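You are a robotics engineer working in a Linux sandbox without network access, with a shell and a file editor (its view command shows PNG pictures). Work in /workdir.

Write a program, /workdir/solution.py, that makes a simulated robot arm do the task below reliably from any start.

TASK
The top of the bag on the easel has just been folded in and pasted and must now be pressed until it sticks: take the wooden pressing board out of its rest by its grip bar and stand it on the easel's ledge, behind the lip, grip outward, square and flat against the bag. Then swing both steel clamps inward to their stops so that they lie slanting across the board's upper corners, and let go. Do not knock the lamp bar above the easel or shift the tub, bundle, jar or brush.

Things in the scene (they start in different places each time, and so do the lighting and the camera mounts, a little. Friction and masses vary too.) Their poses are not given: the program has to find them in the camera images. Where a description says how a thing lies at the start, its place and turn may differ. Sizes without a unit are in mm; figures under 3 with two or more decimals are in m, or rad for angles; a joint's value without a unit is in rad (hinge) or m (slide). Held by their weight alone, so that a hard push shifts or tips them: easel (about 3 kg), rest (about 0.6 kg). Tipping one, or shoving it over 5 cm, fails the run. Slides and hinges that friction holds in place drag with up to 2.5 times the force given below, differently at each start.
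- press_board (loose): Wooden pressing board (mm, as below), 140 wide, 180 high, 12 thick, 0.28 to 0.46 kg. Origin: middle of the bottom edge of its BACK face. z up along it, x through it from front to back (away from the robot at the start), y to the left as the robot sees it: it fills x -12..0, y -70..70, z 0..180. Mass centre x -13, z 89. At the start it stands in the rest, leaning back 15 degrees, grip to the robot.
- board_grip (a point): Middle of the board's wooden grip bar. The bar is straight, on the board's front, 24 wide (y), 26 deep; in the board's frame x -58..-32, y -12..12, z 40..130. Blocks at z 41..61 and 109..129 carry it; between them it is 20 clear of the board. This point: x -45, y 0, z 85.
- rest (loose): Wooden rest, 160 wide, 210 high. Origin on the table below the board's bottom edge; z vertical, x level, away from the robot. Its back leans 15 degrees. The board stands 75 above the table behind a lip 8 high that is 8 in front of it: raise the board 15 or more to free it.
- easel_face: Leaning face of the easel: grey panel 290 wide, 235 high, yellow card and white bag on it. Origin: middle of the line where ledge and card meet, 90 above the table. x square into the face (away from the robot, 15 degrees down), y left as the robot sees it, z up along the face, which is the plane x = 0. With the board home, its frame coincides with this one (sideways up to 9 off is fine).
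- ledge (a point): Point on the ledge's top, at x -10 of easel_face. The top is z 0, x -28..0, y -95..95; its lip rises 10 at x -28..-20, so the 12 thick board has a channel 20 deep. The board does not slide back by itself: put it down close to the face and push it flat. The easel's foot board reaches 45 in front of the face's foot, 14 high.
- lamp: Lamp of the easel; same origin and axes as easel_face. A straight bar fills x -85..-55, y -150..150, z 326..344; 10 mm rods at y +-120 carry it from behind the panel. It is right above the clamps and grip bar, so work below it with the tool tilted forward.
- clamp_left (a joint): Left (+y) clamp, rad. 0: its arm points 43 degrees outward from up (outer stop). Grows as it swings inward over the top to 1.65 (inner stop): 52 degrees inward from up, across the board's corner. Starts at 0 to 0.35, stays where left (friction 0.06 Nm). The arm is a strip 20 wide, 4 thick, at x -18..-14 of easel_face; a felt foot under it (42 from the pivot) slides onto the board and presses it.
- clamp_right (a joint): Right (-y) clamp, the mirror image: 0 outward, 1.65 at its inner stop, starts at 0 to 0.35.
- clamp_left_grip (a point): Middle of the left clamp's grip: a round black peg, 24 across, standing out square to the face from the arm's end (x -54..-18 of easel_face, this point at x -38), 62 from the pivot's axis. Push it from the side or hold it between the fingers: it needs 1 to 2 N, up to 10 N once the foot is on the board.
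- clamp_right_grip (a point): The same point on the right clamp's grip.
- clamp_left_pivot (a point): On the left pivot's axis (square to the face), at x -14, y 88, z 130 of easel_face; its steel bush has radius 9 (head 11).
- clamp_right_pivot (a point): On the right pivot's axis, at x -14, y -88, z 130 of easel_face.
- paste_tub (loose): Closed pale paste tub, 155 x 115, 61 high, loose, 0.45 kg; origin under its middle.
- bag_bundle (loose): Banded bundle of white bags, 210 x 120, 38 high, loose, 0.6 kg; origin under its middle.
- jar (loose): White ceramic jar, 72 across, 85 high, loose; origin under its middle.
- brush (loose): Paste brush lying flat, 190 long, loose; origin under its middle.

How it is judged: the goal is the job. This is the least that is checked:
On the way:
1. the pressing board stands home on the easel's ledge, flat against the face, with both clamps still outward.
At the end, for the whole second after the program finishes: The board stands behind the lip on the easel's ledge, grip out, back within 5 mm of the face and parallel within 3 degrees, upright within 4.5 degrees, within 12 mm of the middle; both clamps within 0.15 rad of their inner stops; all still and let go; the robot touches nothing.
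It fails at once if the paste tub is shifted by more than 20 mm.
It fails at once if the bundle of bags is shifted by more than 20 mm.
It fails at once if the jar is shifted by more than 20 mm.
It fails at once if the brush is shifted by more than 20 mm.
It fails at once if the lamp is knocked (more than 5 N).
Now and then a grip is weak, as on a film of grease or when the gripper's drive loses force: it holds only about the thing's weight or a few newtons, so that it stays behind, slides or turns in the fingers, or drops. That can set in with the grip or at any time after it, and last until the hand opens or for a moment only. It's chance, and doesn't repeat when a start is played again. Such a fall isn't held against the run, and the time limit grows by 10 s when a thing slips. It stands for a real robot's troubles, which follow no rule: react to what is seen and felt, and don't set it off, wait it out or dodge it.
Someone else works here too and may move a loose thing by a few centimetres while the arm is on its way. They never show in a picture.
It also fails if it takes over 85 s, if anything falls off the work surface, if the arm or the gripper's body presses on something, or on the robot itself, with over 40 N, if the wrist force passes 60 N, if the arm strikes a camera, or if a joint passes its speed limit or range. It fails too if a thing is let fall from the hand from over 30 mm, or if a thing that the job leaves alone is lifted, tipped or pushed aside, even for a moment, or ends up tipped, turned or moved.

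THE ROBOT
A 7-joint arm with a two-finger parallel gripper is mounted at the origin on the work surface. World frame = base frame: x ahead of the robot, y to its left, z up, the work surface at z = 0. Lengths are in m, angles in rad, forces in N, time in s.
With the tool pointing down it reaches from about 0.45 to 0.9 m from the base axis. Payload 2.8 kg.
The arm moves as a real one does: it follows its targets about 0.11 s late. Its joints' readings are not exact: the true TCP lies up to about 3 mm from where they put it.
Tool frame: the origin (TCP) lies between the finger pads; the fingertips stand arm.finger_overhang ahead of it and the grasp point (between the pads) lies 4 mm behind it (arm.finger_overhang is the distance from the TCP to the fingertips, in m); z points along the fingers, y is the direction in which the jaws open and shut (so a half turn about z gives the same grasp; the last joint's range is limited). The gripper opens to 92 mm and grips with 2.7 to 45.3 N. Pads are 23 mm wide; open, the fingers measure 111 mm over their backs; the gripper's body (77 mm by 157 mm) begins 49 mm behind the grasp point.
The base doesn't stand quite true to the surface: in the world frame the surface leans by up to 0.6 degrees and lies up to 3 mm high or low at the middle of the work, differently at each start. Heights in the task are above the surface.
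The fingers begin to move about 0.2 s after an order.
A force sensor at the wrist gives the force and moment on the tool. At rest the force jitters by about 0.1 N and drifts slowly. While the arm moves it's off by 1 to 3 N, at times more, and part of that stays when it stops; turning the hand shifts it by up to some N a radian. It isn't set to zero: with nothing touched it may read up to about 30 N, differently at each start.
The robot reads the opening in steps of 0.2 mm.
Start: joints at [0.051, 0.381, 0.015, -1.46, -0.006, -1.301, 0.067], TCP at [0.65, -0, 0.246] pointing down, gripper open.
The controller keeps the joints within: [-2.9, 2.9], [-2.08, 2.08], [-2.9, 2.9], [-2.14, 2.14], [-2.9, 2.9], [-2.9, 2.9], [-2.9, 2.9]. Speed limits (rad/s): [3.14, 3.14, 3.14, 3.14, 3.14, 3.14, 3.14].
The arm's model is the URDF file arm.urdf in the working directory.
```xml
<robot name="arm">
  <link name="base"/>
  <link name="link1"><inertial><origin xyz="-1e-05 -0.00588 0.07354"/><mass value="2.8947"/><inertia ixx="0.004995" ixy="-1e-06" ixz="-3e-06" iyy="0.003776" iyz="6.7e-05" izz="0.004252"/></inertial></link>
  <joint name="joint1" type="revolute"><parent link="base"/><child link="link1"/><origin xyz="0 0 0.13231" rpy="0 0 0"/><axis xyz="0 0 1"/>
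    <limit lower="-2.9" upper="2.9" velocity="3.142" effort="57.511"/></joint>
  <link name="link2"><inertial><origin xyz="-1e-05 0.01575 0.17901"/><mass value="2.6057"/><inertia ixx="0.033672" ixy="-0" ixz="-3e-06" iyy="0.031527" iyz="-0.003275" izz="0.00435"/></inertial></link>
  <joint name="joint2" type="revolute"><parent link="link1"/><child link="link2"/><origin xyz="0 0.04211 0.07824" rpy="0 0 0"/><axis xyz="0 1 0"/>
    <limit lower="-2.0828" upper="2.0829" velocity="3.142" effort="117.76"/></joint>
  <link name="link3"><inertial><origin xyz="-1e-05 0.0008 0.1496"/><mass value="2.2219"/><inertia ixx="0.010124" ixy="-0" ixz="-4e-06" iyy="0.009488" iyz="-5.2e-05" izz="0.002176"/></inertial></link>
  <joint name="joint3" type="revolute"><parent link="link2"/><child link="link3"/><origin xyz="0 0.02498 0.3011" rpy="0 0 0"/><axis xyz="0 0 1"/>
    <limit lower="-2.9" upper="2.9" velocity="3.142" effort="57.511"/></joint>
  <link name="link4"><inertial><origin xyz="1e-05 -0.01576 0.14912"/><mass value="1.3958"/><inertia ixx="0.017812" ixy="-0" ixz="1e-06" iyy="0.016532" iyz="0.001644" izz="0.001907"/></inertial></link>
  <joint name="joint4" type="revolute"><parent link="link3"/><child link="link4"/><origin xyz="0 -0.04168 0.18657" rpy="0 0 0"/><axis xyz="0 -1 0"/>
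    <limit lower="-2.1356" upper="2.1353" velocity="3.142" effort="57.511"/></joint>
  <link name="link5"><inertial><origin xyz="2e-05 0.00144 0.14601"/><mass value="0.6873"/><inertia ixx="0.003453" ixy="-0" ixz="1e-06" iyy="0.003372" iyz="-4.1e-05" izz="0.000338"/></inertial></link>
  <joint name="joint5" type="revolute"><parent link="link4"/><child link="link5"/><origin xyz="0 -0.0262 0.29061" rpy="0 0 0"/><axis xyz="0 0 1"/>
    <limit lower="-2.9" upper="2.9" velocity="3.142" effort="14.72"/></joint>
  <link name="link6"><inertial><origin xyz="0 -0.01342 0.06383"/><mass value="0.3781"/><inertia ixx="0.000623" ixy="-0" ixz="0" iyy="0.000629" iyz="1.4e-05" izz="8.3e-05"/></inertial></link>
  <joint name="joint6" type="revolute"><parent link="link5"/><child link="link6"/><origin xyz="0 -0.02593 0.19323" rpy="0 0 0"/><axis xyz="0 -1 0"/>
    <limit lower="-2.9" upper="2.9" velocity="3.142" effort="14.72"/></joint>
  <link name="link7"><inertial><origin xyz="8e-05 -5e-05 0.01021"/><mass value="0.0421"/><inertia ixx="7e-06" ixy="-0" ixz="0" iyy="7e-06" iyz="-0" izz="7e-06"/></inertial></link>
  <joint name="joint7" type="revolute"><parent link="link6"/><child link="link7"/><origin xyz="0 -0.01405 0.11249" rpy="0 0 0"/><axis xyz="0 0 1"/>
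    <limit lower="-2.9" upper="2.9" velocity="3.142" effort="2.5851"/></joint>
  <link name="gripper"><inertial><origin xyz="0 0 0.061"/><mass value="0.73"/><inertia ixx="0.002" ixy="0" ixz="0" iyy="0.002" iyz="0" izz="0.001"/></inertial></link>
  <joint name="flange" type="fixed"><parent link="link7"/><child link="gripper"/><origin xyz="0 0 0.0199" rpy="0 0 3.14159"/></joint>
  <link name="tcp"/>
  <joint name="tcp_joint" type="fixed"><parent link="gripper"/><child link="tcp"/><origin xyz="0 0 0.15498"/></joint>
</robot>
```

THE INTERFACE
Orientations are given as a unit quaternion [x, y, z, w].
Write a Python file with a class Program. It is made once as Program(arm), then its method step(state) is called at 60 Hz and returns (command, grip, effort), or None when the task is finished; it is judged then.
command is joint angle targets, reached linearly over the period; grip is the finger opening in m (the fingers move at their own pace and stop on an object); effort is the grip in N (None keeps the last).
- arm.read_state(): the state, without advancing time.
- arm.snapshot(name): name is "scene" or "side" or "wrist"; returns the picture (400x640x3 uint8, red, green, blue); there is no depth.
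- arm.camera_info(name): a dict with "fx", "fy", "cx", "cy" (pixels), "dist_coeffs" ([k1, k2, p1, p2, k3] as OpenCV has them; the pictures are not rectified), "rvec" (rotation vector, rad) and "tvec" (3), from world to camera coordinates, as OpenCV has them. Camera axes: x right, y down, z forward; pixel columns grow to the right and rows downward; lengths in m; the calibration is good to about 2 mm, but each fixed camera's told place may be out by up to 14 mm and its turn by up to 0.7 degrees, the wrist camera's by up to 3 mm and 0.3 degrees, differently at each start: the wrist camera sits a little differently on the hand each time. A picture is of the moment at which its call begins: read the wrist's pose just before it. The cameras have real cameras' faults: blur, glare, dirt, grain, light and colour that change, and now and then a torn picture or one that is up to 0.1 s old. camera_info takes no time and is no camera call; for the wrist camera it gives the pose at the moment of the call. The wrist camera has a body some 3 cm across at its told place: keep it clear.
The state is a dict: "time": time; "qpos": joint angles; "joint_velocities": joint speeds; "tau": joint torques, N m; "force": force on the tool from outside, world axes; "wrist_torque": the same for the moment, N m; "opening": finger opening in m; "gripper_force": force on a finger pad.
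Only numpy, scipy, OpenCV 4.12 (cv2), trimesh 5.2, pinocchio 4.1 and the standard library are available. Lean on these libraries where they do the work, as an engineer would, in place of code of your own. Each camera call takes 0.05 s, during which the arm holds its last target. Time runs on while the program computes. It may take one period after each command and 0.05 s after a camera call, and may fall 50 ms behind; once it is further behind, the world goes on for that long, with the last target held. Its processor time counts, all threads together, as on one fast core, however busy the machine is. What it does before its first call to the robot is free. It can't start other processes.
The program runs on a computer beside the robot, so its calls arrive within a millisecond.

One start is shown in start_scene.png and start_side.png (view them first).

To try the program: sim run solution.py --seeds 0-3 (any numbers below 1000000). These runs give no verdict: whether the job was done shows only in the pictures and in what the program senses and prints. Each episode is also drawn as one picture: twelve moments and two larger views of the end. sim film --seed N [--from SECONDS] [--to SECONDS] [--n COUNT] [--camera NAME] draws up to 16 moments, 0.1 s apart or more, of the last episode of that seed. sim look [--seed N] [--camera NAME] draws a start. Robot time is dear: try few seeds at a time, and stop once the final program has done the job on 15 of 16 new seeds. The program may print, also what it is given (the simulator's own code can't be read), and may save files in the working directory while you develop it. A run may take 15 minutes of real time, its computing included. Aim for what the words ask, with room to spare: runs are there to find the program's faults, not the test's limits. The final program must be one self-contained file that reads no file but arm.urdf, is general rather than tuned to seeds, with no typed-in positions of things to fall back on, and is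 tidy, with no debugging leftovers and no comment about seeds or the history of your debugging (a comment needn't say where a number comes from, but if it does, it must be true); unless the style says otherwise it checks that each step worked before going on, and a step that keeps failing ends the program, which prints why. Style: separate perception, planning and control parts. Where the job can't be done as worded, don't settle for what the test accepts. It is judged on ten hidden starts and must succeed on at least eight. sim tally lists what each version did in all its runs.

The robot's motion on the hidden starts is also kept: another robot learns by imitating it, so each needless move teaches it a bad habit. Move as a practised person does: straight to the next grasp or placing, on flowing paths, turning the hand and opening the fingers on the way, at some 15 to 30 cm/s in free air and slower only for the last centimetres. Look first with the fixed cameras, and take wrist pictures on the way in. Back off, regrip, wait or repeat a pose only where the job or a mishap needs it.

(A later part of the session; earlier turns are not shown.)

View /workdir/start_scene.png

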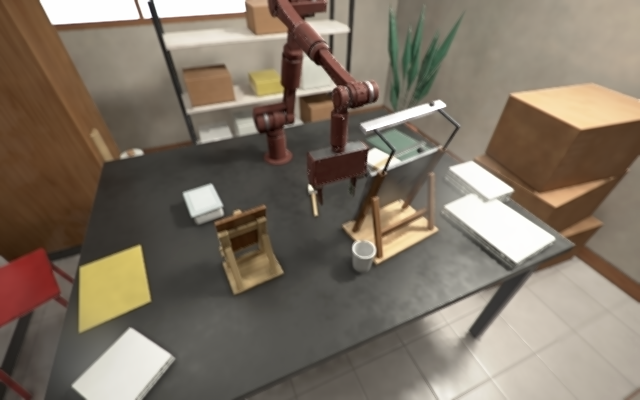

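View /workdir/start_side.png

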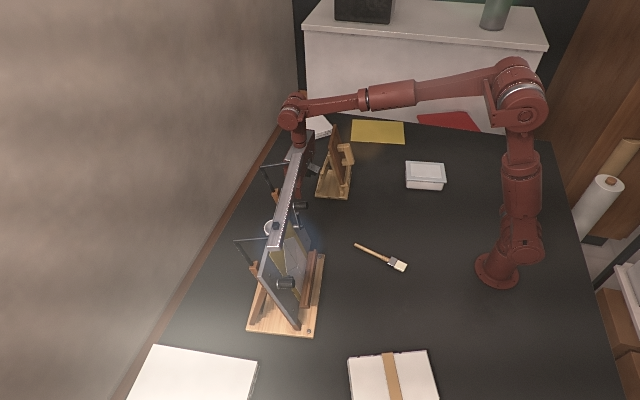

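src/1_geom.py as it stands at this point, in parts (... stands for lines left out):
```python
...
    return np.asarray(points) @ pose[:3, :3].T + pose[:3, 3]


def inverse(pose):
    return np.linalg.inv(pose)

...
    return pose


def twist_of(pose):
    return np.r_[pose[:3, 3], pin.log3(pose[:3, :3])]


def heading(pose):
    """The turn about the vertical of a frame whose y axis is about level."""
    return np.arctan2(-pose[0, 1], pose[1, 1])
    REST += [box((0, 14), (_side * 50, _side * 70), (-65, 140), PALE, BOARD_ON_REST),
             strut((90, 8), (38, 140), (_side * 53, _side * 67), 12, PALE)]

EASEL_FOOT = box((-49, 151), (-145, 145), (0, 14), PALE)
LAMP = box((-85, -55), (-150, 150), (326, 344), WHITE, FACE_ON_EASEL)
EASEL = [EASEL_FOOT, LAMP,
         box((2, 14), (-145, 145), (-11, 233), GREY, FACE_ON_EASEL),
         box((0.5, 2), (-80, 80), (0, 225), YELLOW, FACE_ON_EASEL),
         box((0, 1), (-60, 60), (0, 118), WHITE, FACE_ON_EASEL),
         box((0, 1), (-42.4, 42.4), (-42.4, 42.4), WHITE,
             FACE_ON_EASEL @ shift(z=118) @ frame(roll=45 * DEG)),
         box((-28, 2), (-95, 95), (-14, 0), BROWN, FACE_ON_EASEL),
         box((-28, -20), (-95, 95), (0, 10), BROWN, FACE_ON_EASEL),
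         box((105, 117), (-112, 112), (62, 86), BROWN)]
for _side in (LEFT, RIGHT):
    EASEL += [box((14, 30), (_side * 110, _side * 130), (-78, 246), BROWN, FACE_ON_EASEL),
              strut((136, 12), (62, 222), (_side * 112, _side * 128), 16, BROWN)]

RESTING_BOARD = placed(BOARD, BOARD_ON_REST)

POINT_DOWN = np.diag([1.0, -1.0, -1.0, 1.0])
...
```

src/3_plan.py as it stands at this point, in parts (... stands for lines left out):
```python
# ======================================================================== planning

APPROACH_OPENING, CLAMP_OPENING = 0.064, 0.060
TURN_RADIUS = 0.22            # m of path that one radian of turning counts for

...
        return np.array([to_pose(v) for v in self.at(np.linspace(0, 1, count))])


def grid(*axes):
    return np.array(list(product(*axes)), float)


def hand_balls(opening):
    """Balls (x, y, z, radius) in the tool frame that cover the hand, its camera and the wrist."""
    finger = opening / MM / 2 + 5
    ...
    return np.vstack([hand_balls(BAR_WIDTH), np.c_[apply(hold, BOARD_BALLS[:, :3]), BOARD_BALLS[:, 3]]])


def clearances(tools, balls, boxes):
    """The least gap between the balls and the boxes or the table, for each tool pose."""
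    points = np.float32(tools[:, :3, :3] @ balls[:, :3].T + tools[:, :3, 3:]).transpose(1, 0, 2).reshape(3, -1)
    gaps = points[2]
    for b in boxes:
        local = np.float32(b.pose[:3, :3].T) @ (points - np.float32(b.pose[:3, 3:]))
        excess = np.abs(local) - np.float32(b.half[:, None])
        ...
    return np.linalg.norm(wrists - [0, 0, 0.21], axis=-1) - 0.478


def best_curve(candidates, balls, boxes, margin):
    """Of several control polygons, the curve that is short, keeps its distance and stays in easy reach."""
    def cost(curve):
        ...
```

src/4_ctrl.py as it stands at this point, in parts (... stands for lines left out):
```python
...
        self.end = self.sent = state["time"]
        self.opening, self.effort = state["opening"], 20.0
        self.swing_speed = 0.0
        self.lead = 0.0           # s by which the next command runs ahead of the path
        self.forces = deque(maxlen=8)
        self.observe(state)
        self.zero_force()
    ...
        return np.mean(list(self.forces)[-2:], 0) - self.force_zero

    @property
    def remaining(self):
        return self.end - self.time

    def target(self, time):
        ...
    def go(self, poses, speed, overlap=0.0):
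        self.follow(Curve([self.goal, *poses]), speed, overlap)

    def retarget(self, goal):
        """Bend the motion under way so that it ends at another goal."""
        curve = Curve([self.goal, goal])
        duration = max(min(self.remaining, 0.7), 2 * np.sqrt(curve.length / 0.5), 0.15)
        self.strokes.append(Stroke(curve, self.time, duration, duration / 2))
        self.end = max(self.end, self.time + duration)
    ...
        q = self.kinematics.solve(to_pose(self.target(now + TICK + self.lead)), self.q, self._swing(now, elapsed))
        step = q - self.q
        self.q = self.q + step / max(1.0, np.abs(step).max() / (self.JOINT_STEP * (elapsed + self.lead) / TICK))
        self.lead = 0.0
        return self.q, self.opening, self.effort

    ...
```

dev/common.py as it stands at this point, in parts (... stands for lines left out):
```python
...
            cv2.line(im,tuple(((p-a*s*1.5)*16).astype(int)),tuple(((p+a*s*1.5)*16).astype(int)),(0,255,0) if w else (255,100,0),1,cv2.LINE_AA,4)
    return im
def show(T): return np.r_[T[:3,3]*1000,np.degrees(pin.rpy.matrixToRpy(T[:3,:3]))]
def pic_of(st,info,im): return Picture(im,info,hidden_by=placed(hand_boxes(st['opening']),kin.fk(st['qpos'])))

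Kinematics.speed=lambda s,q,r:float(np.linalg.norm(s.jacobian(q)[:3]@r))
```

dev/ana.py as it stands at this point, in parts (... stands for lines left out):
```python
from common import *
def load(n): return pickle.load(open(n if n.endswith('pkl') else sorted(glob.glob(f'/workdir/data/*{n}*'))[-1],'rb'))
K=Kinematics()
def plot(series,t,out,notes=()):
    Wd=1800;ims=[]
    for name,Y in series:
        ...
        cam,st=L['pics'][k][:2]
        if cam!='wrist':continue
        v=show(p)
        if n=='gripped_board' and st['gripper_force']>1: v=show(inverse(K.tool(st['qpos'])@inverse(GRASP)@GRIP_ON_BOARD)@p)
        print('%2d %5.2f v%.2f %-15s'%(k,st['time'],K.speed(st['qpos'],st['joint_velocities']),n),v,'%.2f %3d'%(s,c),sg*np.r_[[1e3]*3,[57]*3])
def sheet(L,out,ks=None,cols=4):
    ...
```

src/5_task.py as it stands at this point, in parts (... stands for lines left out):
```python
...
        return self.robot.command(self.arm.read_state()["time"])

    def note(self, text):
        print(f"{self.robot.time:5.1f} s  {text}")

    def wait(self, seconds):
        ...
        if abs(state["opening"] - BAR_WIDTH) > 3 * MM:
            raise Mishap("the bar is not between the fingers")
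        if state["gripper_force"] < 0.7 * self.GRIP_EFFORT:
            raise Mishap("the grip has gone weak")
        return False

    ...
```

```bash
cd /workdir; python3 - <<'E'
def sub(s,a,b,new):
    i=s.index(a);j=s.index(b,i) if b else len(s);return s[:i]+new+s[j:]
s=open('src/1_geom.py').read()
s=s.replace("box((-49, 151)","box((-46, 157)").replace("strut((136, 12), (62, 222), (_side * 112, _side * 128)","strut((139, 12), (74, 215), (_side * 111, _side * 129)").replace("box((105, 117), (-112, 112), (62, 86)","box((106, 116), (-112, 112), (62, 84)")
s=s.replace("(-11, 233)","(-10, 234)").replace("box((0.5, 2), (-80","box((0, 2), (-80").replace("box((0, 1), (-60","box((-0.3, 0.3), (-60").replace("box((0, 1), (-42.4","box((-0.3, 0.3), (-42.4").replace("(-14, 0), BROWN","(-13, 0), BROWN").replace("box((14, 30)","box((14, 31)")
s=s.replace('''def twist_of(pose):''','''def moved(pose, x=0.0, y=0.0, z=0.0, axes=np.eye(4)):
    """The pose shifted by so many mm along the axes of the world or of another frame."""
    return frame(axes[:3, :3] @ [x, y, z] * MM) @ pose


def twist_of(pose):''')
s=sub(s,"def heading(pose)","LEAN = ","")
s=s.replace("16, BROWN)]\n\n\nRESTING","16, BROWN)]\n\nRESTING")
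open('src/1_geom.py','w').write(s)

s=open('src/2_perc.py').read()
s=s.replace("b.half[others] > MM,","b.half[others] > 0.5 * MM,")
s=s.replace("    sigma: np.ndarray       # standard deviation of the twist","    covariance: np.ndarray  # of its twist")
s=s.replace("    fit = Fit(pose, 0.0, 0.0, spread)\n","").replace("Fit(pose, 0.0, len(edges), spread)","Fit(pose, 0.0, 0.0, np.diag(spread ** 2))")
s=s.replace('''edges.weight.sum(),
                  np.sqrt(np.linalg.inv(information).diagonal()))''','''edges.weight.sum(), np.linalg.inv(information))''')
s=s.replace("counts.sum(), spread)","counts.sum(), np.diag(spread ** 2))")
s=s.replace('''def find_on_table(model, guesses, pictures, others=()):''','''def find_on_table(model, guesses, pictures, others=(), across=10):''').replace("spread_of(10, 10, 4, 0.3, 0.3, 4)","spread_of(across, across, 4, 0.3, 0.3, 4)")
s=sub(s,"class Track:","def clamp_angle",'''def lying_boards(picture, centre, count):
    """Rough poses, best first, of a board that lies or leans grip upward near a point of the table."""
    cell, margin, pad = 6 * MM, 8, 34
    xs, ys = (c + cell * np.arange(-n - pad, n + pad + 1) for c, n in zip(centre, (40, 55)))
    layers = []
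    for height in np.arange(0, 0.2, 2 * cell):
        pixels = picture.project(np.stack(np.meshgrid(xs, ys, [height], indexing="ij"), -1)[:, :, 0])[0]
        warmth = np.log(picture.sample(pixels) + DARK_LEVEL) @ WARMTH
        layers.append(cv2.GaussianBlur(np.float32(warmth), (0, 0), 0.7))
    rim = np.vstack([grid((-12,), (-70, 70), np.linspace(15, 165, 7)), grid((-12,), np.linspace(-55, 55, 5), (0, 180))])
    inward = -margin * np.sign(rim - [0, 0, 90]) * (np.abs(rim - [0, 0, 90]) == [0, 70, 90])

    def layer_at(point):
        i, j = np.rint(point[:2] / cell).astype(int) + pad
        return layers[int(round(max(point[2], 0) / (2 * cell)))][i:i + len(xs) - 2 * pad, j:j + len(ys) - 2 * pad]

    turns = [frame(yaw=yaw * DEG, pitch=lean * DEG) for yaw in range(-180, 180, 10) for lean in (25, 42, 58, 74, 90)]
    scores = np.array([sum(np.clip(layer_at(a) - layer_at(b), -0.15, 0.15) for a, b in
                           zip(apply(turn, (rim + inward) * MM), apply(turn, (rim - inward) * MM)))
                       for turn in turns]).reshape(36, 5, len(xs) - 2 * pad, -1)
    peaks = np.argwhere(scores == ndimage.maximum_filter(scores, (3, 1, 7, 7), mode=("wrap",) + ("nearest",) * 3))
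    peaks = peaks[np.argsort(-scores[tuple(peaks.T)])[:count]]
    return [frame((xs[i + pad], ys[j + pad], 0)) @ turns[5 * yaw + lean] for yaw, lean, i, j in peaks]


def clutter_boxes(picture, known):
    """Boxes around whatever lies on the table between the robot and the stands, other than the known boxes."""
    cell = 4 * MM
    xs, ys = np.arange(0.14, 0.66, cell), np.arange(-0.46, 0.5, cell)
    points = np.stack(np.meshgrid(xs, ys, [0.0], indexing="ij"), -1)[:, :, 0]
    pixels = picture.project(points)[0]
    shade = cv2.GaussianBlur(np.log(picture.sample(pixels) @ BRIGHTNESS + DARK_LEVEL), (0, 0), 1.2)
    slope = np.hypot(*np.gradient(shade))
    larger = [Box(b.pose, b.half + 0.022, MASK) for b in known + picture.hidden_by]
    open_view = first_hits(picture.eye, points.reshape(-1, 3), larger)[0].reshape(slope.shape) < 0
    marks = (slope > max(0.075, 5 * np.median(slope))) & open_view & picture.contains(pixels, 2)
    marks = cv2.morphologyEx(np.uint8(marks), cv2.MORPH_CLOSE, np.ones((5, 5)))
    boxes = [box((660, 950), (-500, 500), (0, 90), MASK)]     # not looked at: taken as occupied
    for contour in cv2.findContours(marks, cv2.RETR_EXTERNAL, cv2.CHAIN_APPROX_SIMPLE)[0]:
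        (j, i), (width, length), angle = cv2.minAreaRect(contour)
        if max(width, length) * cell > 0.04:
            height = 0.025 if min(width, length) * cell < 0.075 else 0.07
            boxes.append(Box(frame((xs[0] + i * cell, ys[0] + j * cell, height / 2), -angle * DEG),
                             np.array([length * cell, width * cell, height]) / 2, MASK))
    return boxes


class Track:
    """Kalman filter on the pose of a thing that stands on the table and that someone may move."""
    AT_FIRST = spread_of(10, 10, 4, 0.4, 0.4, 2)
    DRIFT = spread_of(1.0, 1.0, 1.0, 0.12, 0.12, 0.25)       # the errors change from view to view
    NOISE = spread_of(0.8, 0.8, 1.0, 0.3, 0.3, 0.3)
    MOVE = spread_of(30, 30, 0, 0, 0, 8)
    PICTURE_AGE = 0.04

    def __init__(self, pose):
        self.pose, self.covariance = pose, np.diag(self.AT_FIRST ** 2)
        self.agreeing = 0         # how many of the latest sightings agree

    @property
    def confirmed(self):
        return self.agreeing > 1

    def add(self, fit, picture):
        """Take in a fit. It counts little in the direction in which the camera moved: the picture may be old."""
        linear, angular = picture.velocity[:3], picture.velocity[3:]
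        sweep = linear + np.cross(angular, fit.pose[:3, 3] - picture.tool[:3, 3])
        lag = self.PICTURE_AGE * np.r_[sweep @ fit.pose[:3, :3], angular @ fit.pose[:3, :3]]
        noise = fit.covariance + np.diag(self.NOISE ** 2) + np.outer(lag, lag)
        surprise = twist_of(inverse(self.pose) @ fit.pose)
        self.covariance = self.covariance + np.diag(self.DRIFT ** 2)
        if surprise @ np.linalg.solve(self.covariance + noise, surprise) > 20:
            self.covariance, self.agreeing = self.covariance + np.diag(self.MOVE ** 2), 0
        gain = self.covariance @ np.linalg.inv(self.covariance + noise)
        self.pose = self.pose @ twisted(gain @ surprise)
        self.covariance = self.covariance - gain @ self.covariance
        self.agreeing += 1

    def miss(self):
        self.agreeing = min(self.agreeing, 1)


''')
s=sub(s,"class Vision:",None,'''class Vision:
    """Takes the pictures and keeps what is known of where things are."""
    SURE, FAIR, ENOUGH_EDGES = 0.78, 0.58, 28       # support of a fit; edges that it must rest on

    def __init__(self, arm, kinematics):
        self.arm, self.kinematics = arm, kinematics
        self.far_easel, self.far_rest = Model(EASEL, 0.022), Model(REST + RESTING_BOARD, 0.016)
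        self.near_easel, self.near_rest = Model(EASEL, 0.01), Model(REST + RESTING_BOARD, 0.009)
        self.standing_board = Model(RESTING_BOARD, 0.006)
        self.loose_board = Model(placed(BOARD, inverse(GRIP_ON_BOARD)), 0.005)
        self.easel = self.rest = None       # the rest is tracked by the board in it
        self.overview = None
        self.clamps = {LEFT: 0.17, RIGHT: 0.17}

    @property
    def face(self):
        return self.easel.pose @ FACE_ON_EASEL

    @property
    def seat(self):
        """The board's place in the rest."""
        return self.rest.pose @ BOARD_ON_REST

    def clamp_boxes(self):
        return placed(sum((clamp_boxes(*clamp) for clamp in self.clamps.items()), []), self.face)

    def stands(self):
        return placed(EASEL, self.easel.pose) + self.clamp_boxes() + placed(REST, self.rest.pose)

    def clutter(self):
        return clutter_boxes(*self.overview)

    def take(self, camera):
        state, info = self.arm.read_state(), self.arm.camera_info(camera)
        tool = self.kinematics.tool(state["qpos"])
        velocity = self.kinematics.jacobian(state["qpos"]) @ state["joint_velocities"]
        return Picture(self.arm.snapshot(camera), info, tool, velocity, state["opening"])

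    def survey(self):
        """Find the easel and the rest with the fixed cameras; False if either wasn't found."""
        pictures = [self.take("scene"), self.take("side")]
        table, yaws = TableMap(pictures), np.arange(-40, 41, 8) * DEG
        easel = find_on_table(self.far_easel, table.plates(EASEL_FOOT, yaws, 4), pictures)
        beside = [guess for guess in table.plates(REST_FOOT, yaws, 40)
                  if np.linalg.norm(guess[:2, 3] - easel.pose[:2, 3]) > EASEL_FOOT.half[1] + REST_FOOT.half[1]]
        rest = find_on_table(self.far_rest, beside[:6], pictures, placed(EASEL, easel.pose))
        self.easel, self.rest = Track(easel.pose), Track(rest.pose)
        self.overview = pictures[1], self.stands() + placed(BOARD, self.seat)
        return min(easel.support, rest.support) > 0.35

    def survey_easel(self):
        """Find the easel anew with the fixed cameras when the wrist camera has lost it."""
        pictures = [self.take("scene"), self.take("side")]
        rough = find_on_table(self.far_easel, [self.easel.pose], pictures, across=22)
        fit = find_on_table(self.far_easel, [rough.pose, self.easel.pose], pictures)
        if fit.support > 0.35:
            self.easel = Track(fit.pose)

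    def best_of(self, fits):
        """The best of a lazy series of fits, ending it at the first sure one; None if none is fair."""
        best = None
        for fit in fits:
            if fit.count > self.ENOUGH_EDGES and fit.support > (best.support + 0.03 if best else self.FAIR):
                best = fit
                if fit.support > self.SURE:
                    break
        return best

    def see_easel(self, picture, board=None):
        """Update the easel from a wrist picture (board: its pose, if in the way); return the face as pictured."""
        others = self.clamp_boxes() + (placed(BOARD, board) if board is not None else [])

        def fits():
            near = spread_of(6, 6, 4, 0.5, 0.5, 1.5)
            yield locate(self.near_easel, self.easel.pose, picture, near, others)
            for across, turn in ((14, 3), (26, 6)):
                rough = search_pose(self.near_easel, self.easel.pose, picture,
                                    spread_of(across, across, 1.5, 0.2, 0.2, turn), others)
                yield locate(self.near_easel, rough, picture, near, others)

        fit = self.best_of(fits())
        if fit is None:
            self.easel.miss()
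            return None
        self.easel.add(fit, picture)
        return fit.pose @ FACE_ON_EASEL

    def see_resting_board(self, picture):
        """Update the board in its rest from a wrist picture; False if it wasn't seen."""
        def fits():
            for across, turn in ((10, 3), (28, 7)):
                rough = locate(self.near_rest, self.rest.pose, picture, spread_of(across, across, 3, 0.3, 0.3, turn))
                yield locate(self.standing_board, rough.pose, picture, spread_of(4, 5, 4, 0.5, 0.7, 1.5),
                             placed(REST, rough.pose))

        fit = self.best_of(fits())
        if fit is None:
            self.rest.miss()
            return False
        self.rest.add(fit, picture)
        return True

    def see_board(self, picture, searches):
        """The board's pose from searches around (guess, spread) pairs; None if it isn't seen."""
        others = self.stands()
        fit = self.best_of(locate(self.loose_board, guess @ GRIP_ON_BOARD, picture, spread, others)
                           for guess, spread in searches)
        return fit and fit.pose @ inverse(GRIP_ON_BOARD)

    def see_held_board(self, picture, hold, anywhere=False):
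        """The board's pose in the tool frame, sought near hold or at any turn; None if it isn't seen."""
        board = picture.tool @ hold
        turns = (0, 12, -12, *range(24, 110, 12)) if anywhere else (0,)
        slipped = [(board @ GRIP_ON_BOARD @ frame(pitch=turn * DEG) @ shift(z=-12) @ inverse(GRIP_ON_BOARD),
                    spread_of(5, 1.5, 12, 0.7, 7, 0.7)) for turn in turns]
        board = self.see_board(picture, [(board, spread_of(2, 2, 3, 0.7, 2, 0.7)), *slipped])
        return None if board is None else inverse(picture.tool) @ board

    def see_board_near(self, picture, guess):
        return self.see_board(picture, [(guess, spread_of(4, 4, 4, 1.5, 2, 1.5)), (guess, spread_of(9, 9, 9, 4, 4, 4))])

    def find_board(self, picture, centre):
        """The board wherever it has come to lie: on one of the stands, or on the table around centre."""
        def searches():
            spread = spread_of(8, 8, 8, 3, 5, 3)
            yield from ((guess, spread) for guess in (self.seat, self.face))
            for guess in lying_boards(picture, centre, 30):
                rough = search_pose(self.loose_board, guess @ GRIP_ON_BOARD, picture, spread_of(7, 8, 8, 4, 7, 4), stands)
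                yield rough @ inverse(GRIP_ON_BOARD), spread_of(4, 3, 3, 2, 3, 2)

        stands = self.stands()
        return self.see_board(picture, searches())


''')
s=s.replace("def __init__(self, image, info, hidden_by=()):","def __init__(self, image, info, tool, velocity, opening):").replace("        self.hidden_by = list(hidden_by)\n","        self.tool, self.velocity = tool, velocity\n        self.hidden_by = placed(hand_boxes(opening), tool)\n")
s=s.replace("with its camera's pose, and whatever of the robot hides the view.","with its camera's pose, and the pose and velocity that the hand had.")
open('src/2_perc.py','w').write(s)

g=open('src/1_geom.py').read()
g=g.replace("def inverse(pose)","def grid(*axes):\n    return np.array(list(product(*axes)), float)\n\n\ndef inverse(pose)")
open('src/1_geom.py','w').write(g)

s=open('src/3_plan.py').read()
s=sub(s,"def grid(","def hand_balls","")
s=sub(s,"def best_curve",None,'''def within_reach(tools):
    """Whether the elbow's and the last joint's ranges allow these tool poses."""
    vectors = np.array([to_vector(tool) for tool in tools])
    twist = vectors[:, 5] - np.arctan2(vectors[:, 1], vectors[:, 0])
    return (elbow_room(np.asarray(tools)) > -0.025) & (np.abs(twist) < 2.3) & (np.abs(vectors[:, 5]) < 2.6)


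def best_curve(candidates, balls, boxes, margin):
    """Of several control polygons, the curve that is short, keeps its distance and stays in easy reach."""
    def cost(curve):
        tools = curve.poses(26)
        crowding = np.maximum(margin - clearances(tools, balls, boxes), 0)
        cramping = np.maximum(-elbow_room(tools), 0)
        return curve.length + 2500 * np.mean(crowding ** 2) + 60 * np.max(cramping) ** 2
    return min((Curve(poses) for poses in candidates), key=cost)


def between(first, second, share):
    return to_pose((1 - share) * to_vector(first) + share * to_vector(second))


def standoff(grasp):
    """Where the tool is, on its line of approach, when it commits to a grasp."""
    return grasp @ shift(z=-60)


def plan_approach(start, grasp, boxes):
    """Out from between the stands and round to the front of the grip bar."""
    goal = standoff(grasp)
    leaving = between(start, goal, 0.45)
    leaving[:3, 3] = start[:3, 3]
    candidates = [[start, moved(leaving, -back, aside, up), goal @ shift(z=-lead), goal]
                  for back, aside, up, lead in product((70, 120, 170), (-25, 0, 25), (5, 45, 85), (35, 70))]
    return best_curve(candidates, hand_balls(FULL_OPENING), boxes, 0.035)


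def plan_transit(start, goal, balls, boxes):
    """Between any two poses, over the things on the table and in front of the stands."""
    candidates = [[start] + [moved(between(start, goal, share), -back, 0, up) for share in (lead, 1 - lead)] + [goal]
                  for back, up, lead in product((0, 50, 100), (0, 50, 110, 170), (0.0, 0.2))]
    return best_curve(candidates, balls, boxes, 0.025)


def lookout(point):
    """A tool pose from which the wrist camera overlooks the table around a point."""
    return frame((min(point[0], 0.43), point[1], 0.0)) @ tool_at(0, 0, 340, 72 * DEG)


def board_at(face, x, y, z):
    """The board near its home, its bottom edge a little ahead: let go, it settles back by its weight."""
    return face @ shift(x, y, z) @ frame(pitch=-1.5 * DEG)


def gate(face):
    """Where the board is, before the easel and above its lip, when it commits to going in."""
    return board_at(face, -42, 0, 25)


def plan_carry(board, hold, face, boxes):
    """From just above where the board stood, past the near clamp's peg, to the gate."""
    aside = np.clip(apply(inverse(face), board[:3, 3])[1] / MM, -215, 215)
    candidates = [[board, board @ shift(-45 - back / 2, 0, 8 + up / 3),
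                   board_at(face, -80 - back, aside, 35 + up),
                   board_at(face, -85 - back, 0.2 * aside, 32 + 0.7 * up),
                   board_at(face, -72, 0, 28 + up / 6), gate(face)]
                  for back, up in product((0, 20, 45, 80), (0, 35, 70, 100))]
    return best_curve([[pose @ inverse(hold) for pose in poses] for poses in candidates],
                      held_balls(hold), boxes, 0.028)


def can_place(hold, face, boxes):
    """Whether the board, held like this, can be stood on the easel."""
    tools = np.array([pose @ inverse(hold) for pose in (gate(face), board_at(face, 0, 0, 25), face)])
    pads = apply(inverse(hold), [0, 0, -4 * MM]) / MM
    upright = inverse(hold)[2, 0] > 0 > inverse(hold)[2, 2]
    return bool(upright and abs(pads[0] + 45) < 12 and 55 < pads[2] < 124 and within_reach(tools).all()
                and clearances(tools, hand_balls(BAR_WIDTH), boxes).min() > 8 * MM)


def choose_grasp(board, boxes):
    """A free tool pose on the bar of a board that lies anyhow, as near to the usual one as may be."""
    for turn, tilt in product((0, np.pi), (50, 43, 30, 15, 0, -15, -30, -42)):
        grasp = board @ GRIP_ON_BOARD @ frame(roll=turn) @ tool_at(0, 0, 0, tilt * DEG)
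        tools = np.array([grasp, between(grasp, standoff(grasp), 0.5), standoff(grasp)])
        if within_reach(tools).all() and clearances(tools, hand_balls(APPROACH_OPENING), boxes).min() > 6 * MM:
            return grasp
    return None


def plan_extraction(tool, hold, boxes):
    """Lift a board from where it lies, drawing it out first from under whatever overhangs it."""
    candidates = [[tool, moved(tool, -back, 0, rise), moved(tool, -back, 0, 70)]
                  for back, rise in product((0, 25, 50, 80), (12, 50))]
    return best_curve(candidates, held_balls(hold), boxes, 0.012)


def choose_table_spot(tool, hold, boxes):
    """A free place to lay the board down, grip upward, where it can be taken up again in the usual grasp."""
    spots = np.array([frame((x, y, 0), yaw * DEG) @ frame(pitch=np.pi / 2) @ shift(z=-GRIP_ON_BOARD[2, 3] / MM)
                      for x, y, yaw in product(np.arange(0.3, 0.54, 0.02), np.arange(-0.36, 0.37, 0.03),
                                               range(-120, 121, 15))])
    laying = inverse(hold)
    for pose in (laying, GRASP, standoff(GRASP)):
        spots = spots[within_reach(spots @ pose)] if len(spots) else spots
    if not len(spots):
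        return None
    room = np.min([clearances(spots, BOARD_BALLS, boxes, table=False)]
                  + [clearances(spots @ pose, hand_balls(APPROACH_OPENING), boxes, table=False)
                     for pose in (laying, GRASP, standoff(GRASP), GRASP @ shift(-45, 0, -40))], 0)
    effort = np.array([Curve([tool, spot @ laying]).length if free > 8 * MM else np.inf
                       for spot, free in zip(spots, room)])
    best = np.argmin(effort - 20 * np.minimum(room, 0.025))
    return spots[best] if np.isfinite(effort[best]) else None


class ClampPlan:
    """Tool poses for pushing a peg round with the pad of the outer finger, the camera short of the lamp."""
    DEPTH, CLEAR = -48, -84   # x of the grasp point when pushing, and when passing in front of a peg
    POSTURES = ((30, 0), (32, 0), (32, 8), (33, 15))   # (tilt, skew) in degrees, best first

    def __init__(self, face, side):
        self.face, self.side = face, side
        towards_base = np.sign(apply(inverse(face), np.zeros(3))[1])
        for tilt, skew in self.POSTURES:
            self.tilt, self.skew = tilt * DEG, towards_base * skew * DEG
            if elbow_room(np.array([self.pushing(a) for a in (0, 0.8, CLAMP_STOP)])).min() > -0.018:
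                break

    def pushing(self, angle, gap=0.0, x=DEPTH):
        """The pad touches the peg at this angle, or stands off it by gap mm.

        The pad rises a little faster than the peg on the way up, so that its friction helps."""
        y, z = peg_centre(self.side, angle)
        y += self.side * (PEG_RADIUS + gap - CLAMP_OPENING / MM / 2)
        z += np.interp(angle, (-0.15, 0.2, CLAMP_OUTWARD, CLAMP_STOP), (-7, -5, 2, -1))
        steeper = 0.3 * DEG * (self.DEPTH - x)
        return self.face @ tool_at(x, y, z, self.tilt + steeper, self.skew)

    def behind(self, angle, x=DEPTH):
        """Ready to push a peg that stands at this angle or a little further in."""
        return self.pushing(angle - 0.15, 3, x)

    def arc(self, start, stop):
        return [self.pushing(angle) for angle in np.linspace(start, stop, 2 + int(abs(stop - start) / 0.12))]

    def short_of_stop(self, tool):
        """How far, in m, the pad has yet to go sideways."""
        return self.side * (tool - self.pushing(CLAMP_STOP))[:3, 3] @ self.face[:3, 1]


def withdrawn(tool, face):
    """The tool pose after backing straight out from the bar or a peg, the fingers clear of both."""
    x, _, z = apply(inverse(face), apply(tool, [0, 0, -4 * MM])) / MM
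    out = min(ClampPlan.CLEAR - x, 0)
    return moved(tool, out, 0, -0.6 * out if z < PIVOT_Z else 0, face)


''')
s=s.replace("APPROACH_OPENING, CLAMP_OPENING = 0.064, 0.060","FULL_OPENING, APPROACH_OPENING, CLAMP_OPENING = 0.092, 0.064, 0.060")
s=s.replace("def clearances(tools, balls, boxes):","def clearances(tools, balls, boxes, table=True):").replace("    gaps = points[2]\n","    gaps = points[2] if table else np.inf\n")
open('src/3_plan.py','w').write(s)

s=open('src/4_ctrl.py').read()
s=s.replace('''    @property
    def remaining(self):''','''    @property
    def lasting_force(self):
        """The force without the brief peaks of the arm's own motion."""
        return np.median(list(self.forces)[-5:], 0) - self.force_zero

    @property
    def remaining(self):''')
s=s.replace('''        self.lead = 0.0
        return self.q,''','''        self.lead = 0.0
        return self.q,''')
open('src/4_ctrl.py','w').write(s)
s=open('dev/common.py').read()
s=s.replace("def pic_of(st,info,im): return Picture(im,info,hidden_by=placed(hand_boxes(st['opening']),kin.fk(st['qpos'])))","K=Kinematics()\ndef pic_of(st,info,im): return Picture(im,info,kin.fk(st['qpos']),K.jacobian(st['qpos'])@st['joint_velocities'],st['opening'])")
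open('dev/common.py','w').write(s)
s=open('dev/logger.py').read().replace("f.sigma","np.sqrt(f.covariance.diagonal())");open('dev/logger.py','w').write(s)
s=open('dev/ana.py').read().replace("n=='gripped_board' and st['gripper_force']>1","n in('gripped_board','loose_board') and st['gripper_force']>10");open('dev/ana.py','w').write(s)
E
cat > src/5_task.py <<'E'
# ======================================================================== task

class Failure(Exception):
    """A step keeps failing, or can't be done: the program ends."""


class Mishap(Exception):
    """Something isn't as planned: the task takes stock and goes on from there."""


def slip_between(hold, other):
    """How far and by what angle the board has moved in the fingers from one hold to the other."""
    twist = twist_of(inverse(hold @ GRIP_ON_BOARD) @ other @ GRIP_ON_BOARD)
    return np.linalg.norm(twist[:3]), np.linalg.norm(twist[3:])


def stands_at(place, board, slack=1.0):
    """Whether the board stands at its place on the easel or in the rest."""
    return bool(np.all(np.abs(twist_of(inverse(place) @ board)) < slack * spread_of(5, 8, 7, 3.5, 4, 3)))


class Program:
    FAST, BRISK, STEADY, SLOW, CREEP = 0.26, 0.2, 0.11, 0.06, 0.022     # m/s
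    GRIP_EFFORT = 45.0
    BUMP = 7.0                                   # N; not much more slides the easel
    BOARD_WEIGHT = np.array([0.0, 0.0, -3.6])
    CLAMP_SHUT = CLAMP_STOP - 0.1

    def __init__(self, arm):
        self.arm = arm
        self.kinematics = Kinematics()
        self.vision = Vision(arm, self.kinematics)
        self.robot = None
        self.hold = None              # the board in the tool frame, while it is held
        self.squeeze = 0.0            # pad force with which it is held
        self.camera_offset = 0.0      # mm that the wrist camera sees things too far to the left
        self.channel_aim = -3.0       # mm from the face at which the board is lowered
        self.routine = self.job()

    def step(self, state):
        if self.robot is None:
            self.robot = Robot(self.kinematics, state)
        self.robot.observe(state)
        try:
            next(self.routine)
        except StopIteration:
            return None
        except Failure as failure:
            self.note(f"giving up: {failure}")
            return None
        return self.robot.command(self.arm.read_state()["time"])

    def note(self, text):
        print(f"{self.robot.time:5.1f} s  {text}")

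    # Each routine below is a generator that yields once per control period.

    def job(self):
        if not any(self.vision.survey() for _ in range(3)):
            raise Failure("the fixed cameras don't show the easel and the rest")
        self.vision.see_easel(self.vision.take("wrist"))
        yield from self.persist(self.stand_board, self.recover_board, 7, "the board can't be stood on the easel")
        self.note("the board stands on the easel")
        for side in (LEFT, RIGHT):
            yield from self.shut_clamp(side, in_position=side == LEFT)
        yield from self.finish()

    def persist(self, first, again, tries, complaint):
        for attempt in range(tries):
            try:
                return (yield from (again if attempt else first)())
            except Mishap as mishap:
                self.robot.halt(0.5)
                self.note(mishap)
        raise Failure(complaint)

    # ---------------------------------------------------------------- moving, looking, feeling

    def wait(self, seconds):
        until = self.robot.time + seconds
        while self.robot.time < until:
            yield

    def move(self, until=0.0, limit=BUMP):
        """Move on until so many seconds of the queued motion are left, minding the grip and any bump."""
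        robot, load = self.robot, 0 if self.hold is None else self.BOARD_WEIGHT
        free = robot.time + 0.1
        while robot.remaining > until:
            self.feel_grip()
            if robot.time > free and np.linalg.norm(robot.lasting_force - load) > limit:
                raise Mishap("the hand has met something")
            yield

    def move_to_touch(self, direction, force):
        """Move on until the force along direction has grown by so much; False if the motion ends first."""
        robot = self.robot
        before = np.mean(robot.forces, 0) - robot.force_zero
        while robot.remaining > -0.15:
            if (robot.force - before) @ direction > force:
                robot.halt(0.8)
                return True
            yield
        return False

    def feel_grip(self):
        if self.hold is None:
            return
        state = self.robot.state
        if abs(state["opening"] - BAR_WIDTH) > 3 * MM:
            raise Mishap("the bar has left the fingers")
        if state["gripper_force"] < 0.85 * self.squeeze:
            raise Mishap("the grip has gone weak")

    def look(self):
        """A wrist picture. The target runs ahead before and after it, to bridge the hold that it causes."""
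        self.robot.lead = 1.35 * TICK
        yield
        picture = self.vision.take("wrist")
        self.robot.lead = 1.35 * TICK
        return picture

    def look_at_hold(self):
        """A wrist picture in which the board is checked to sit in the fingers as before."""
        for _ in range(2):
            picture = yield from self.look()
            hold = self.vision.see_held_board(picture, self.hold)
            if hold is not None:
                slide, turn = slip_between(self.hold, hold)
                if slide < 5 * MM and turn < 4 * DEG:
                    return picture
        raise Mishap("the board has slipped in the fingers")

    def board_on(self, place):
        """(x, y, z) in mm of the held board in the frame of its place."""
        return (inverse(place) @ self.robot.tool @ self.hold)[:3, 3] / MM

    # ---------------------------------------------------------------- the board

    def stand_board(self):
        yield from self.reach_for_board()
        yield from self.close_on_bar(self.vision.seat)
        yield from self.lift_out()
        yield from self.deliver()

    def reach_for_board(self):
        """Go to the grip bar, correcting the aim with wrist pictures on the way."""
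        robot, vision = self.robot, self.vision
        curve = plan_approach(robot.goal, vision.seat @ GRASP, vision.stands() + placed(BOARD, vision.seat))
        yield
        robot.follow(curve, self.FAST)
        yield from self.move(0.8)
        robot.grip(APPROACH_OPENING)
        for looks in range(7):
            if vision.see_resting_board((yield from self.look())):
                robot.retarget(standoff(vision.seat @ GRASP))
            if looks and vision.rest.confirmed:
                break
            yield from self.move(0.4 if looks == 0 else robot.remaining - 0.2)
        else:
            raise Mishap("the board isn't seen in its rest")
        robot.go([vision.seat @ GRASP], self.STEADY, 0.38)
        for _ in range(2):
            yield from self.move(robot.remaining - 0.2)
            aim = vision.seat
            if vision.see_resting_board((yield from self.look())):
                if not stands_at(aim, vision.seat, 1.6):
                    raise Mishap("the rest has been moved")
                robot.retarget(vision.seat @ GRASP)
        yield from self.move(0.1)

    def close_on_bar(self, board):
        """Close the fingers and measure how the board sits in them."""
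        robot, vision = self.robot, self.vision
        robot.zero_force()
        robot.grip(0.0, self.GRIP_EFFORT)
        until = robot.time + 0.8
        while robot.state["gripper_force"] < 0.9 * self.GRIP_EFFORT and robot.time < until:
            yield
        if abs(robot.state["opening"] - BAR_WIDTH) > 3 * MM:
            raise Mishap("the fingers have missed the bar")
        self.hold, self.squeeze = inverse(robot.tool) @ board, robot.state["gripper_force"]
        yield from self.measure_hold()

    def measure_hold(self, anywhere=False):
        for _ in range(3):
            hold = self.vision.see_held_board((yield from self.look()), self.hold, anywhere)
            if hold is not None:
                self.hold = hold
                return
        self.hold = None
        raise Mishap("the board isn't seen in the fingers")

    def lift_out(self):
        """Raise the board over the lip it stands behind and, once it is seen to come along, set off."""
        robot, vision = self.robot, self.vision
        raised = robot.goal @ self.hold @ shift(-1, 0, 28)
        robot.go([raised @ inverse(self.hold)], self.STEADY)
        yield
        curve = plan_carry(raised, self.hold, vision.face, vision.stands())
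        yield from self.move(0.15, 1.5 * self.BUMP)
        yield from self.look_at_hold()
        robot.follow(curve, self.FAST, 0.2)

    def deliver(self):
        """Finish the queued move to the gate, stand the board on the ledge and make sure of it."""
        yield from self.carry_to_gate()
        yield from self.lower_into_channel()
        yield from self.push_flat()
        yield from self.let_go()

    def carry_to_gate(self):
        robot, vision = self.robot, self.vision
        for left in (0.65 * robot.remaining, min(0.4 * robot.remaining, 0.9)):
            yield from self.move(left)
            yield from self.aim_at_gate()
        yield from self.move(0.18)
        for looks in range(6):
            yield from self.aim_at_gate()
            if vision.easel.confirmed and robot.remaining < 0.35:
                return
            yield from self.move(min(robot.remaining - 0.1, 0.15))
            if looks == 2:
                vision.survey_easel()
        raise Mishap("the easel can't be made out")

    def aim_at_gate(self):
        picture = yield from self.look_at_hold()
        if self.vision.see_easel(picture, picture.tool @ self.hold) is not None:
            self.robot.retarget(gate(self.vision.face) @ inverse(self.hold))

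    def lower_into_channel(self):
        """In over the lip, close to the face, and down until the ledge takes the weight."""
        robot, vision = self.robot, self.vision

        def tool_for(z):
            return board_at(vision.face, self.channel_aim, 0, z) @ inverse(self.hold)

        robot.go([tool_for(24), tool_for(17), tool_for(7)], self.SLOW, 0.35)
        robot.go([tool_for(-12)], self.CREEP, 0.25)
        for pause in (0.3, 0.25):
            yield from self.move(robot.remaining - pause)
            picture, aim = (yield from self.look_at_hold()), vision.face
            if vision.see_easel(picture, picture.tool @ self.hold) is not None:
                if not stands_at(aim, vision.face):
                    raise Mishap("the easel has been moved")
                robot.retarget(tool_for(-12), 0.3)
        carried = np.median(robot.forces, 0) - robot.force_zero
        while robot.remaining > -0.15:
            self.feel_grip()
            push, sideways, support = (robot.force - carried) @ vision.face[:3, :3]
            x, _, z = self.board_on(vision.face)
            if support > 3.0:
                robot.halt(0.8)
                if z < 6:
                    return
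                self.channel_aim += 2.5
                raise Mishap("the board has come down on the lip")
            if abs(sideways) > self.BUMP or (push < -3.5 and x < -10):
                raise Mishap("the board has met something")
            if push < -3.5:
                robot.halt(1.0)
                self.channel_aim = x - 2
                robot.go([tool_for(z), tool_for(-12)], self.CREEP)
                yield from self.wait(0.35)
            yield
        raise Mishap("the ledge isn't felt")

    def push_flat(self):
        robot, vision = self.robot, self.vision
        robot.go([moved(robot.goal, x=12, axes=vision.face)], self.CREEP)
        if not (yield from self.move_to_touch(-vision.face[:3, 0], 4.5)):
            raise Mishap("the face isn't felt")
        picture = yield from self.look_at_hold()
        vision.see_easel(picture, picture.tool @ self.hold)
        if not stands_at(vision.face, picture.tool @ self.hold):
            raise Mishap("the board isn't home")

    def release(self):
        self.robot.grip(CLAMP_OPENING)
        self.hold = None
        until = self.robot.time + 1.0
        while self.robot.state["opening"] < BAR_WIDTH + 8 * MM and self.robot.time < until:
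            yield

    def let_go(self):
        """Open, and look back at the board on the way to the first clamp."""
        self.camera_offset = -apply(self.hold, GRIP_ON_BOARD[:3, 3])[1] / MM
        yield from self.release()
        yield from self.go_before_clamp(LEFT, check_board=True)

    def board_is_home(self, picture, face):
        board = None if face is None else self.vision.see_board_near(picture, face)
        return board is not None and stands_at(face, board, 1.3)

    # ---------------------------------------------------------------- after a mishap with the board

    def recover_board(self):
        """Find out where the board is now and bring it home from there."""
        robot, vision = self.robot, self.vision
        yield from self.settle()
        if self.hold is not None:
            x, y, z = self.board_on(vision.seat)
            if abs(y) < 20 and x > -9 and z < 35 and abs(twist_of(inverse(vision.seat) @ robot.tool @ self.hold)[4]) < 0.25:
                yield from self.regrasp_in_rest()
            elif can_place(self.hold, vision.face, vision.stands()):
                yield from self.resume_carry()
            else:
                yield from self.take_up((yield from self.lay_down()))
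        else:
            board = yield from self.search()
            if stands_at(vision.face, board):
                return (yield from self.go_before_clamp(LEFT, check_board=True))
            yield from self.take_up(board)
        yield from self.deliver()

    def settle(self):
        """Watch the board until it has come to rest in the fingers or is gone from them."""
        robot = self.robot
        for _ in range(8):
            yield from self.wait(0.15)
            if self.hold is None or abs(robot.state["opening"] - BAR_WIDTH) > 3 * MM:
                break
            before = self.hold
            yield from self.measure_hold(anywhere=True)
            slide, turn = slip_between(before, self.hold)
            self.squeeze = robot.state["gripper_force"]
            if slide < 1.5 * MM and turn < 1.5 * DEG:
                return
        if abs(robot.state["opening"] - BAR_WIDTH) > 3 * MM:
            self.hold = None

    def regrasp_in_rest(self):
        robot, vision = self.robot, self.vision
        height = self.board_on(vision.seat)[2]
        if height > 3:
            robot.go([moved(robot.goal, z=-height, axes=vision.seat)], self.SLOW)
            yield from self.move_to_touch(vision.seat[:3, 2], 6)
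        yield from self.release()
        board = vision.see_board_near((yield from self.look()), vision.seat)
        if board is None:
            raise Mishap("the board isn't back in its rest")
        robot.go([board @ GRASP], self.SLOW)
        yield from self.move(0.1)
        yield from self.close_on_bar(board)
        yield from self.lift_out()

    def resume_carry(self):
        """Set off for the gate with the board as it is held now, first backing out if it is at the easel."""
        robot, vision = self.robot, self.vision
        x, y, z = self.board_on(vision.face)
        if abs(y) < 60 and x > -75 and z > -15:
            up, out = max(25 - z, 0), min(-42 - x, -8)
            robot.go([moved(robot.goal, -1, 0, up, vision.face)], self.SLOW)
            robot.go([moved(robot.goal, out, 0, 0, vision.face)], self.SLOW, 0.2)
            yield from self.move(0.0, 2 * self.BUMP)
            vision.easel.miss()
        else:
            curve = plan_carry(robot.goal @ self.hold, self.hold, vision.face, vision.stands() + vision.clutter())
            yield
            robot.follow(curve, self.BRISK)

    def transit(self, goal, boxes):
        robot = self.robot
        balls = hand_balls(robot.opening) if self.hold is None else held_balls(self.hold)
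        curve = plan_transit(robot.goal, goal, balls, boxes)
        yield
        robot.follow(curve, self.BRISK, 0.25)
        yield from self.move(robot.remaining - 0.5, 2 * self.BUMP)
        yield from self.move()

    def search(self):
        """Back away, look over the table and return the board's pose."""
        robot, vision = self.robot, self.vision
        centre = robot.tool[:2, 3].copy()
        yield from self.release()
        robot.grip(FULL_OPENING)
        robot.go([moved(robot.goal @ shift(z=-25), x=-25)], self.STEADY)
        for aside in (0.0, -0.12 * np.sign(centre[1]), 0.12 * np.sign(centre[1])):
            yield from self.transit(lookout(centre + [0, aside]), vision.stands())
            yield from self.wait(0.2)
            picture = yield from self.look()
            vision.see_easel(picture)
            board = vision.find_board(picture, centre + [-0.04, aside])
            if board is not None:
                return board
        raise Failure("the board isn't found, or lies with its grip downward")

    def take_up(self, board):
        """Pick the board up from wherever it is, laying it down to grip it anew if need be, and set off."""
        robot, vision = self.robot, self.vision
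        boxes = vision.stands() + vision.clutter()
        for _ in range(2):
            grasp = choose_grasp(board, boxes)
            if grasp is None:
                raise Failure("the board lies where the hand can't get at its grip")
            robot.grip(APPROACH_OPENING)
            yield from self.transit(standoff(grasp), boxes + placed(BOARD, board))
            yield from self.wait(0.15)
            seen = vision.see_board_near((yield from self.look()), board)
            if seen is None:
                raise Mishap("the board isn't where it was seen")
            robot.go([seen @ inverse(board) @ grasp], self.STEADY)
            yield from self.move(0.1)
            yield from self.close_on_bar(seen)
            usable = can_place(self.hold, vision.face, vision.stands())
            if usable and any(stands_at(place, seen, 3) for place in (vision.seat, vision.face)):
                return (yield from self.lift_out())
            robot.follow(plan_extraction(robot.goal, self.hold, boxes), self.STEADY)
            yield from self.move(0.0, 2 * self.BUMP)
            yield from self.look_at_hold()
            if usable:
                return (yield from self.resume_carry())
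            board = yield from self.lay_down()
        raise Mishap("the board can't be gripped as the easel needs it")

    def lay_down(self):
        """Lay the board on a free part of the table and let go; return its pose."""
        robot, vision = self.robot, self.vision
        boxes = vision.stands() + vision.clutter()
        spot = choose_table_spot(robot.goal, self.hold, boxes)
        if spot is None:
            raise Failure("there is no room to lay the board down and grip it anew")
        yield from self.transit(moved(spot, z=45) @ inverse(self.hold), boxes)
        yield from self.measure_hold(anywhere=True)
        robot.go([moved(spot, z=12) @ inverse(self.hold)], self.SLOW)
        robot.go([moved(spot, z=-12) @ inverse(self.hold)], self.CREEP, 0.25)
        yield from self.move(robot.remaining - 0.4)
        if not (yield from self.move_to_touch(np.array([0, 0, 1]), 5)):
            raise Mishap("the table isn't felt")
        yield from self.release()
        robot.go([robot.goal @ shift(z=-45)], self.STEADY)
        return spot

    # ---------------------------------------------------------------- the clamps

    def clamp_plan(self, side):
        return ClampPlan(self.vision.face @ shift(y=-self.camera_offset), side)

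    def back_out(self, side=0):
        """Queue the hand's way straight out, the pad first easing off the peg on this side."""
        robot, face = self.robot, self.vision.face
        eased = moved(robot.goal, y=6 * side, axes=face)
        robot.go([eased, withdrawn(eased, face)] if side else [withdrawn(eased, face)], self.STEADY)

    def go_before_clamp(self, side, angle=0.0, check_board=False):
        """Cross in front of the easel to a clamp, and look there before going in."""
        robot, vision = self.robot, self.vision
        if robot.remaining <= 0:
            self.back_out()
        robot.go([self.clamp_plan(side).behind(angle, ClampPlan.CLEAR)], self.BRISK, 0.25)
        yield from self.move(robot.remaining - 0.5, 2 * self.BUMP)
        yield from self.move(0.2)
        home = not check_board
        for looks in range(5):
            picture = yield from self.look()
            face = vision.see_easel(picture, vision.face)
            home = home or self.board_is_home(picture, face)
            robot.retarget(self.clamp_plan(side).behind(angle, ClampPlan.CLEAR))
            if home and vision.easel.confirmed and robot.remaining < 0.3:
                return
            yield from self.move(min(robot.remaining - 0.1, 0.1))
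            if looks == 2 and face is None:
                vision.survey_easel()
        raise Mishap("the easel can't be made out" if home else "the board doesn't stand home")

    def shut_clamp(self, side, in_position=False):
        def swing(angle, in_position):
            if not in_position:
                yield from self.go_before_clamp(side, angle)
            yield from self.swing_clamp(side, angle)

        def again():
            self.back_out(side)
            yield from self.move(-0.1, 3 * self.BUMP)
            picture = yield from self.look()
            self.vision.see_easel(picture, self.vision.face)
            angle = clamp_angle(picture, self.vision.face, side)
            yield from swing(0.0 if angle is None else max(angle - 0.1, 0.0), False)

        name = "left" if side == LEFT else "right"
        yield from self.persist(lambda: swing(0.0, in_position), again, 4, f"the {name} clamp doesn't reach its stop")
        self.note(f"the {name} clamp is at its stop")
        self.back_out(side)

    def swing_clamp(self, side, angle):
        """Push the peg round until the stop is felt, and check its angle in a picture."""
        robot, vision, plan = self.robot, self.vision, self.clamp_plan(side)
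        near_stop = max(CLAMP_STOP - 0.2, angle - 0.1)
        robot.go([plan.behind(angle)], self.STEADY, 0.2)
        entering = robot.end
        robot.go(plan.arc(angle - 0.13, near_stop), self.STEADY, 0.2)
        robot.go(plan.arc(near_stop, CLAMP_STOP + 0.2), self.CREEP, 0.3)
        yield from self.move(robot.end - entering)
        while plan.short_of_stop(robot.tool) > 5 * MM and robot.remaining > 0:
            if np.linalg.norm(robot.lasting_force) > 24:
                raise Mishap("the clamp is blocked")
            yield
        vision.clamps[side] = CLAMP_STOP
        for force in (3.0, 4.0):
            felt = yield from self.move_to_touch(side * plan.face[:3, 1], force)
            picture = yield from self.look()
            face = vision.see_easel(picture, vision.face)
            angle = clamp_angle(picture, vision.face if face is None else face, side)
            if (felt if angle is None else angle > self.CLAMP_SHUT):
                return
            if angle is None or angle < near_stop - 0.15:
                break
            further = plan.pushing(CLAMP_STOP + 0.1)[:3, 3] - plan.pushing(angle)[:3, 3]
            robot.go([frame(further) @ robot.goal], self.CREEP)
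        raise Mishap("the clamp is short of its stop")

    def finish(self):
        """Stand back and check the whole job."""
        robot, vision = self.robot, self.vision
        for _ in range(3):
            robot.go([robot.goal @ shift(z=-25)], self.STEADY, 0.25)
            yield from self.move(-0.1, 2 * self.BUMP)
            for _ in range(3):
                picture = yield from self.look()
                face = vision.see_easel(picture, vision.face)
                home = self.board_is_home(picture, face)
                angles = {side: clamp_angle(picture, vision.face, side) for side in (LEFT, RIGHT)}
                short = [side for side, angle in angles.items() if angle is not None and angle < self.CLAMP_SHUT - 0.03]
                if home and not short:
                    self.note("done")
                    return
            if not short:
                raise Failure("the clamps are shut, but the board isn't seen to stand home")
            yield from self.shut_clamp(short[0])
        raise Failure("a clamp doesn't stay at its stop")
E
python3 - <<'E'
s=open('/workdir/src/4_ctrl.py').read()
s=s.replace("def retarget(self, goal):","def retarget(self, goal, within=0.7):").replace("min(self.remaining, 0.7)","min(self.remaining, within)")
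open('/workdir/src/4_ctrl.py','w').write(s)
E
cat > dev/replay.py <<'E'
from ana import *
def getpic(L,k): return pic_of(*L['pics'][k][1:])
class FakeArm:
    def __init__(s,L): s.L=L;s.k=0
    def read_state(s): return s.L['pics'][s.k][1]
    def camera_info(s,c): return s.L['pics'][s.k][2]
    def snapshot(s,c): s.k+=1;return s.L['pics'][s.k-1][3]
def vis(L):
    V=Vision(FakeArm(L),K);V.survey();return V
import common
_l=common.locate;last=[]
def loc(*a,**k):
    f=_l(*a,**k);last.append('%.2f/%d'%(f.support,f.count));return f
common.locate=loc
def pop():
    s=' '.join(last);last.clear();return s
if __name__=='__main__':
  for n in sys.argv[1:]:
    L=load(n);V=vis(L);pop();hold=None;print(n);was=False
    for k,(cam,st,_,_) in enumerate(L['pics']):
        if cam!='wrist':continue
        p=getpic(L,k);t=time.time();held=st['gripper_force']>15;was|=held;x=''
        if k>2 and not was:V.see_resting_board(p);print(k,'rest',show(V.rest.pose),V.rest.agreeing,pop());continue
        if held:
            h=V.see_held_board(p,inverse(GRASP) if hold is None else hold);hold=hold if h is None else h;x=pop()
        elif was and abs(st['opening']-.06)<.003 and st['time']>10:V.clamps[1]=1.65
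        f=V.see_easel(p,p.tool@hold if held else V.face if was else None);s=pop()
        if was and not held and f is not None:
            b=V.see_board_near(p,f);x=(None if b is None else show(inverse(f)@b),pop(),clamp_angle(p,f,1),clamp_angle(p,f,-1))
        print(k,'%.1f'%st['time'],show(V.easel.pose),V.easel.agreeing,s,'|',x,'%dms'%((time.time()-t)*1e3))
E
python3 dev/replay.py 1987.68 2425.82 2425.08 2425.62 2423.48 2443.57
```

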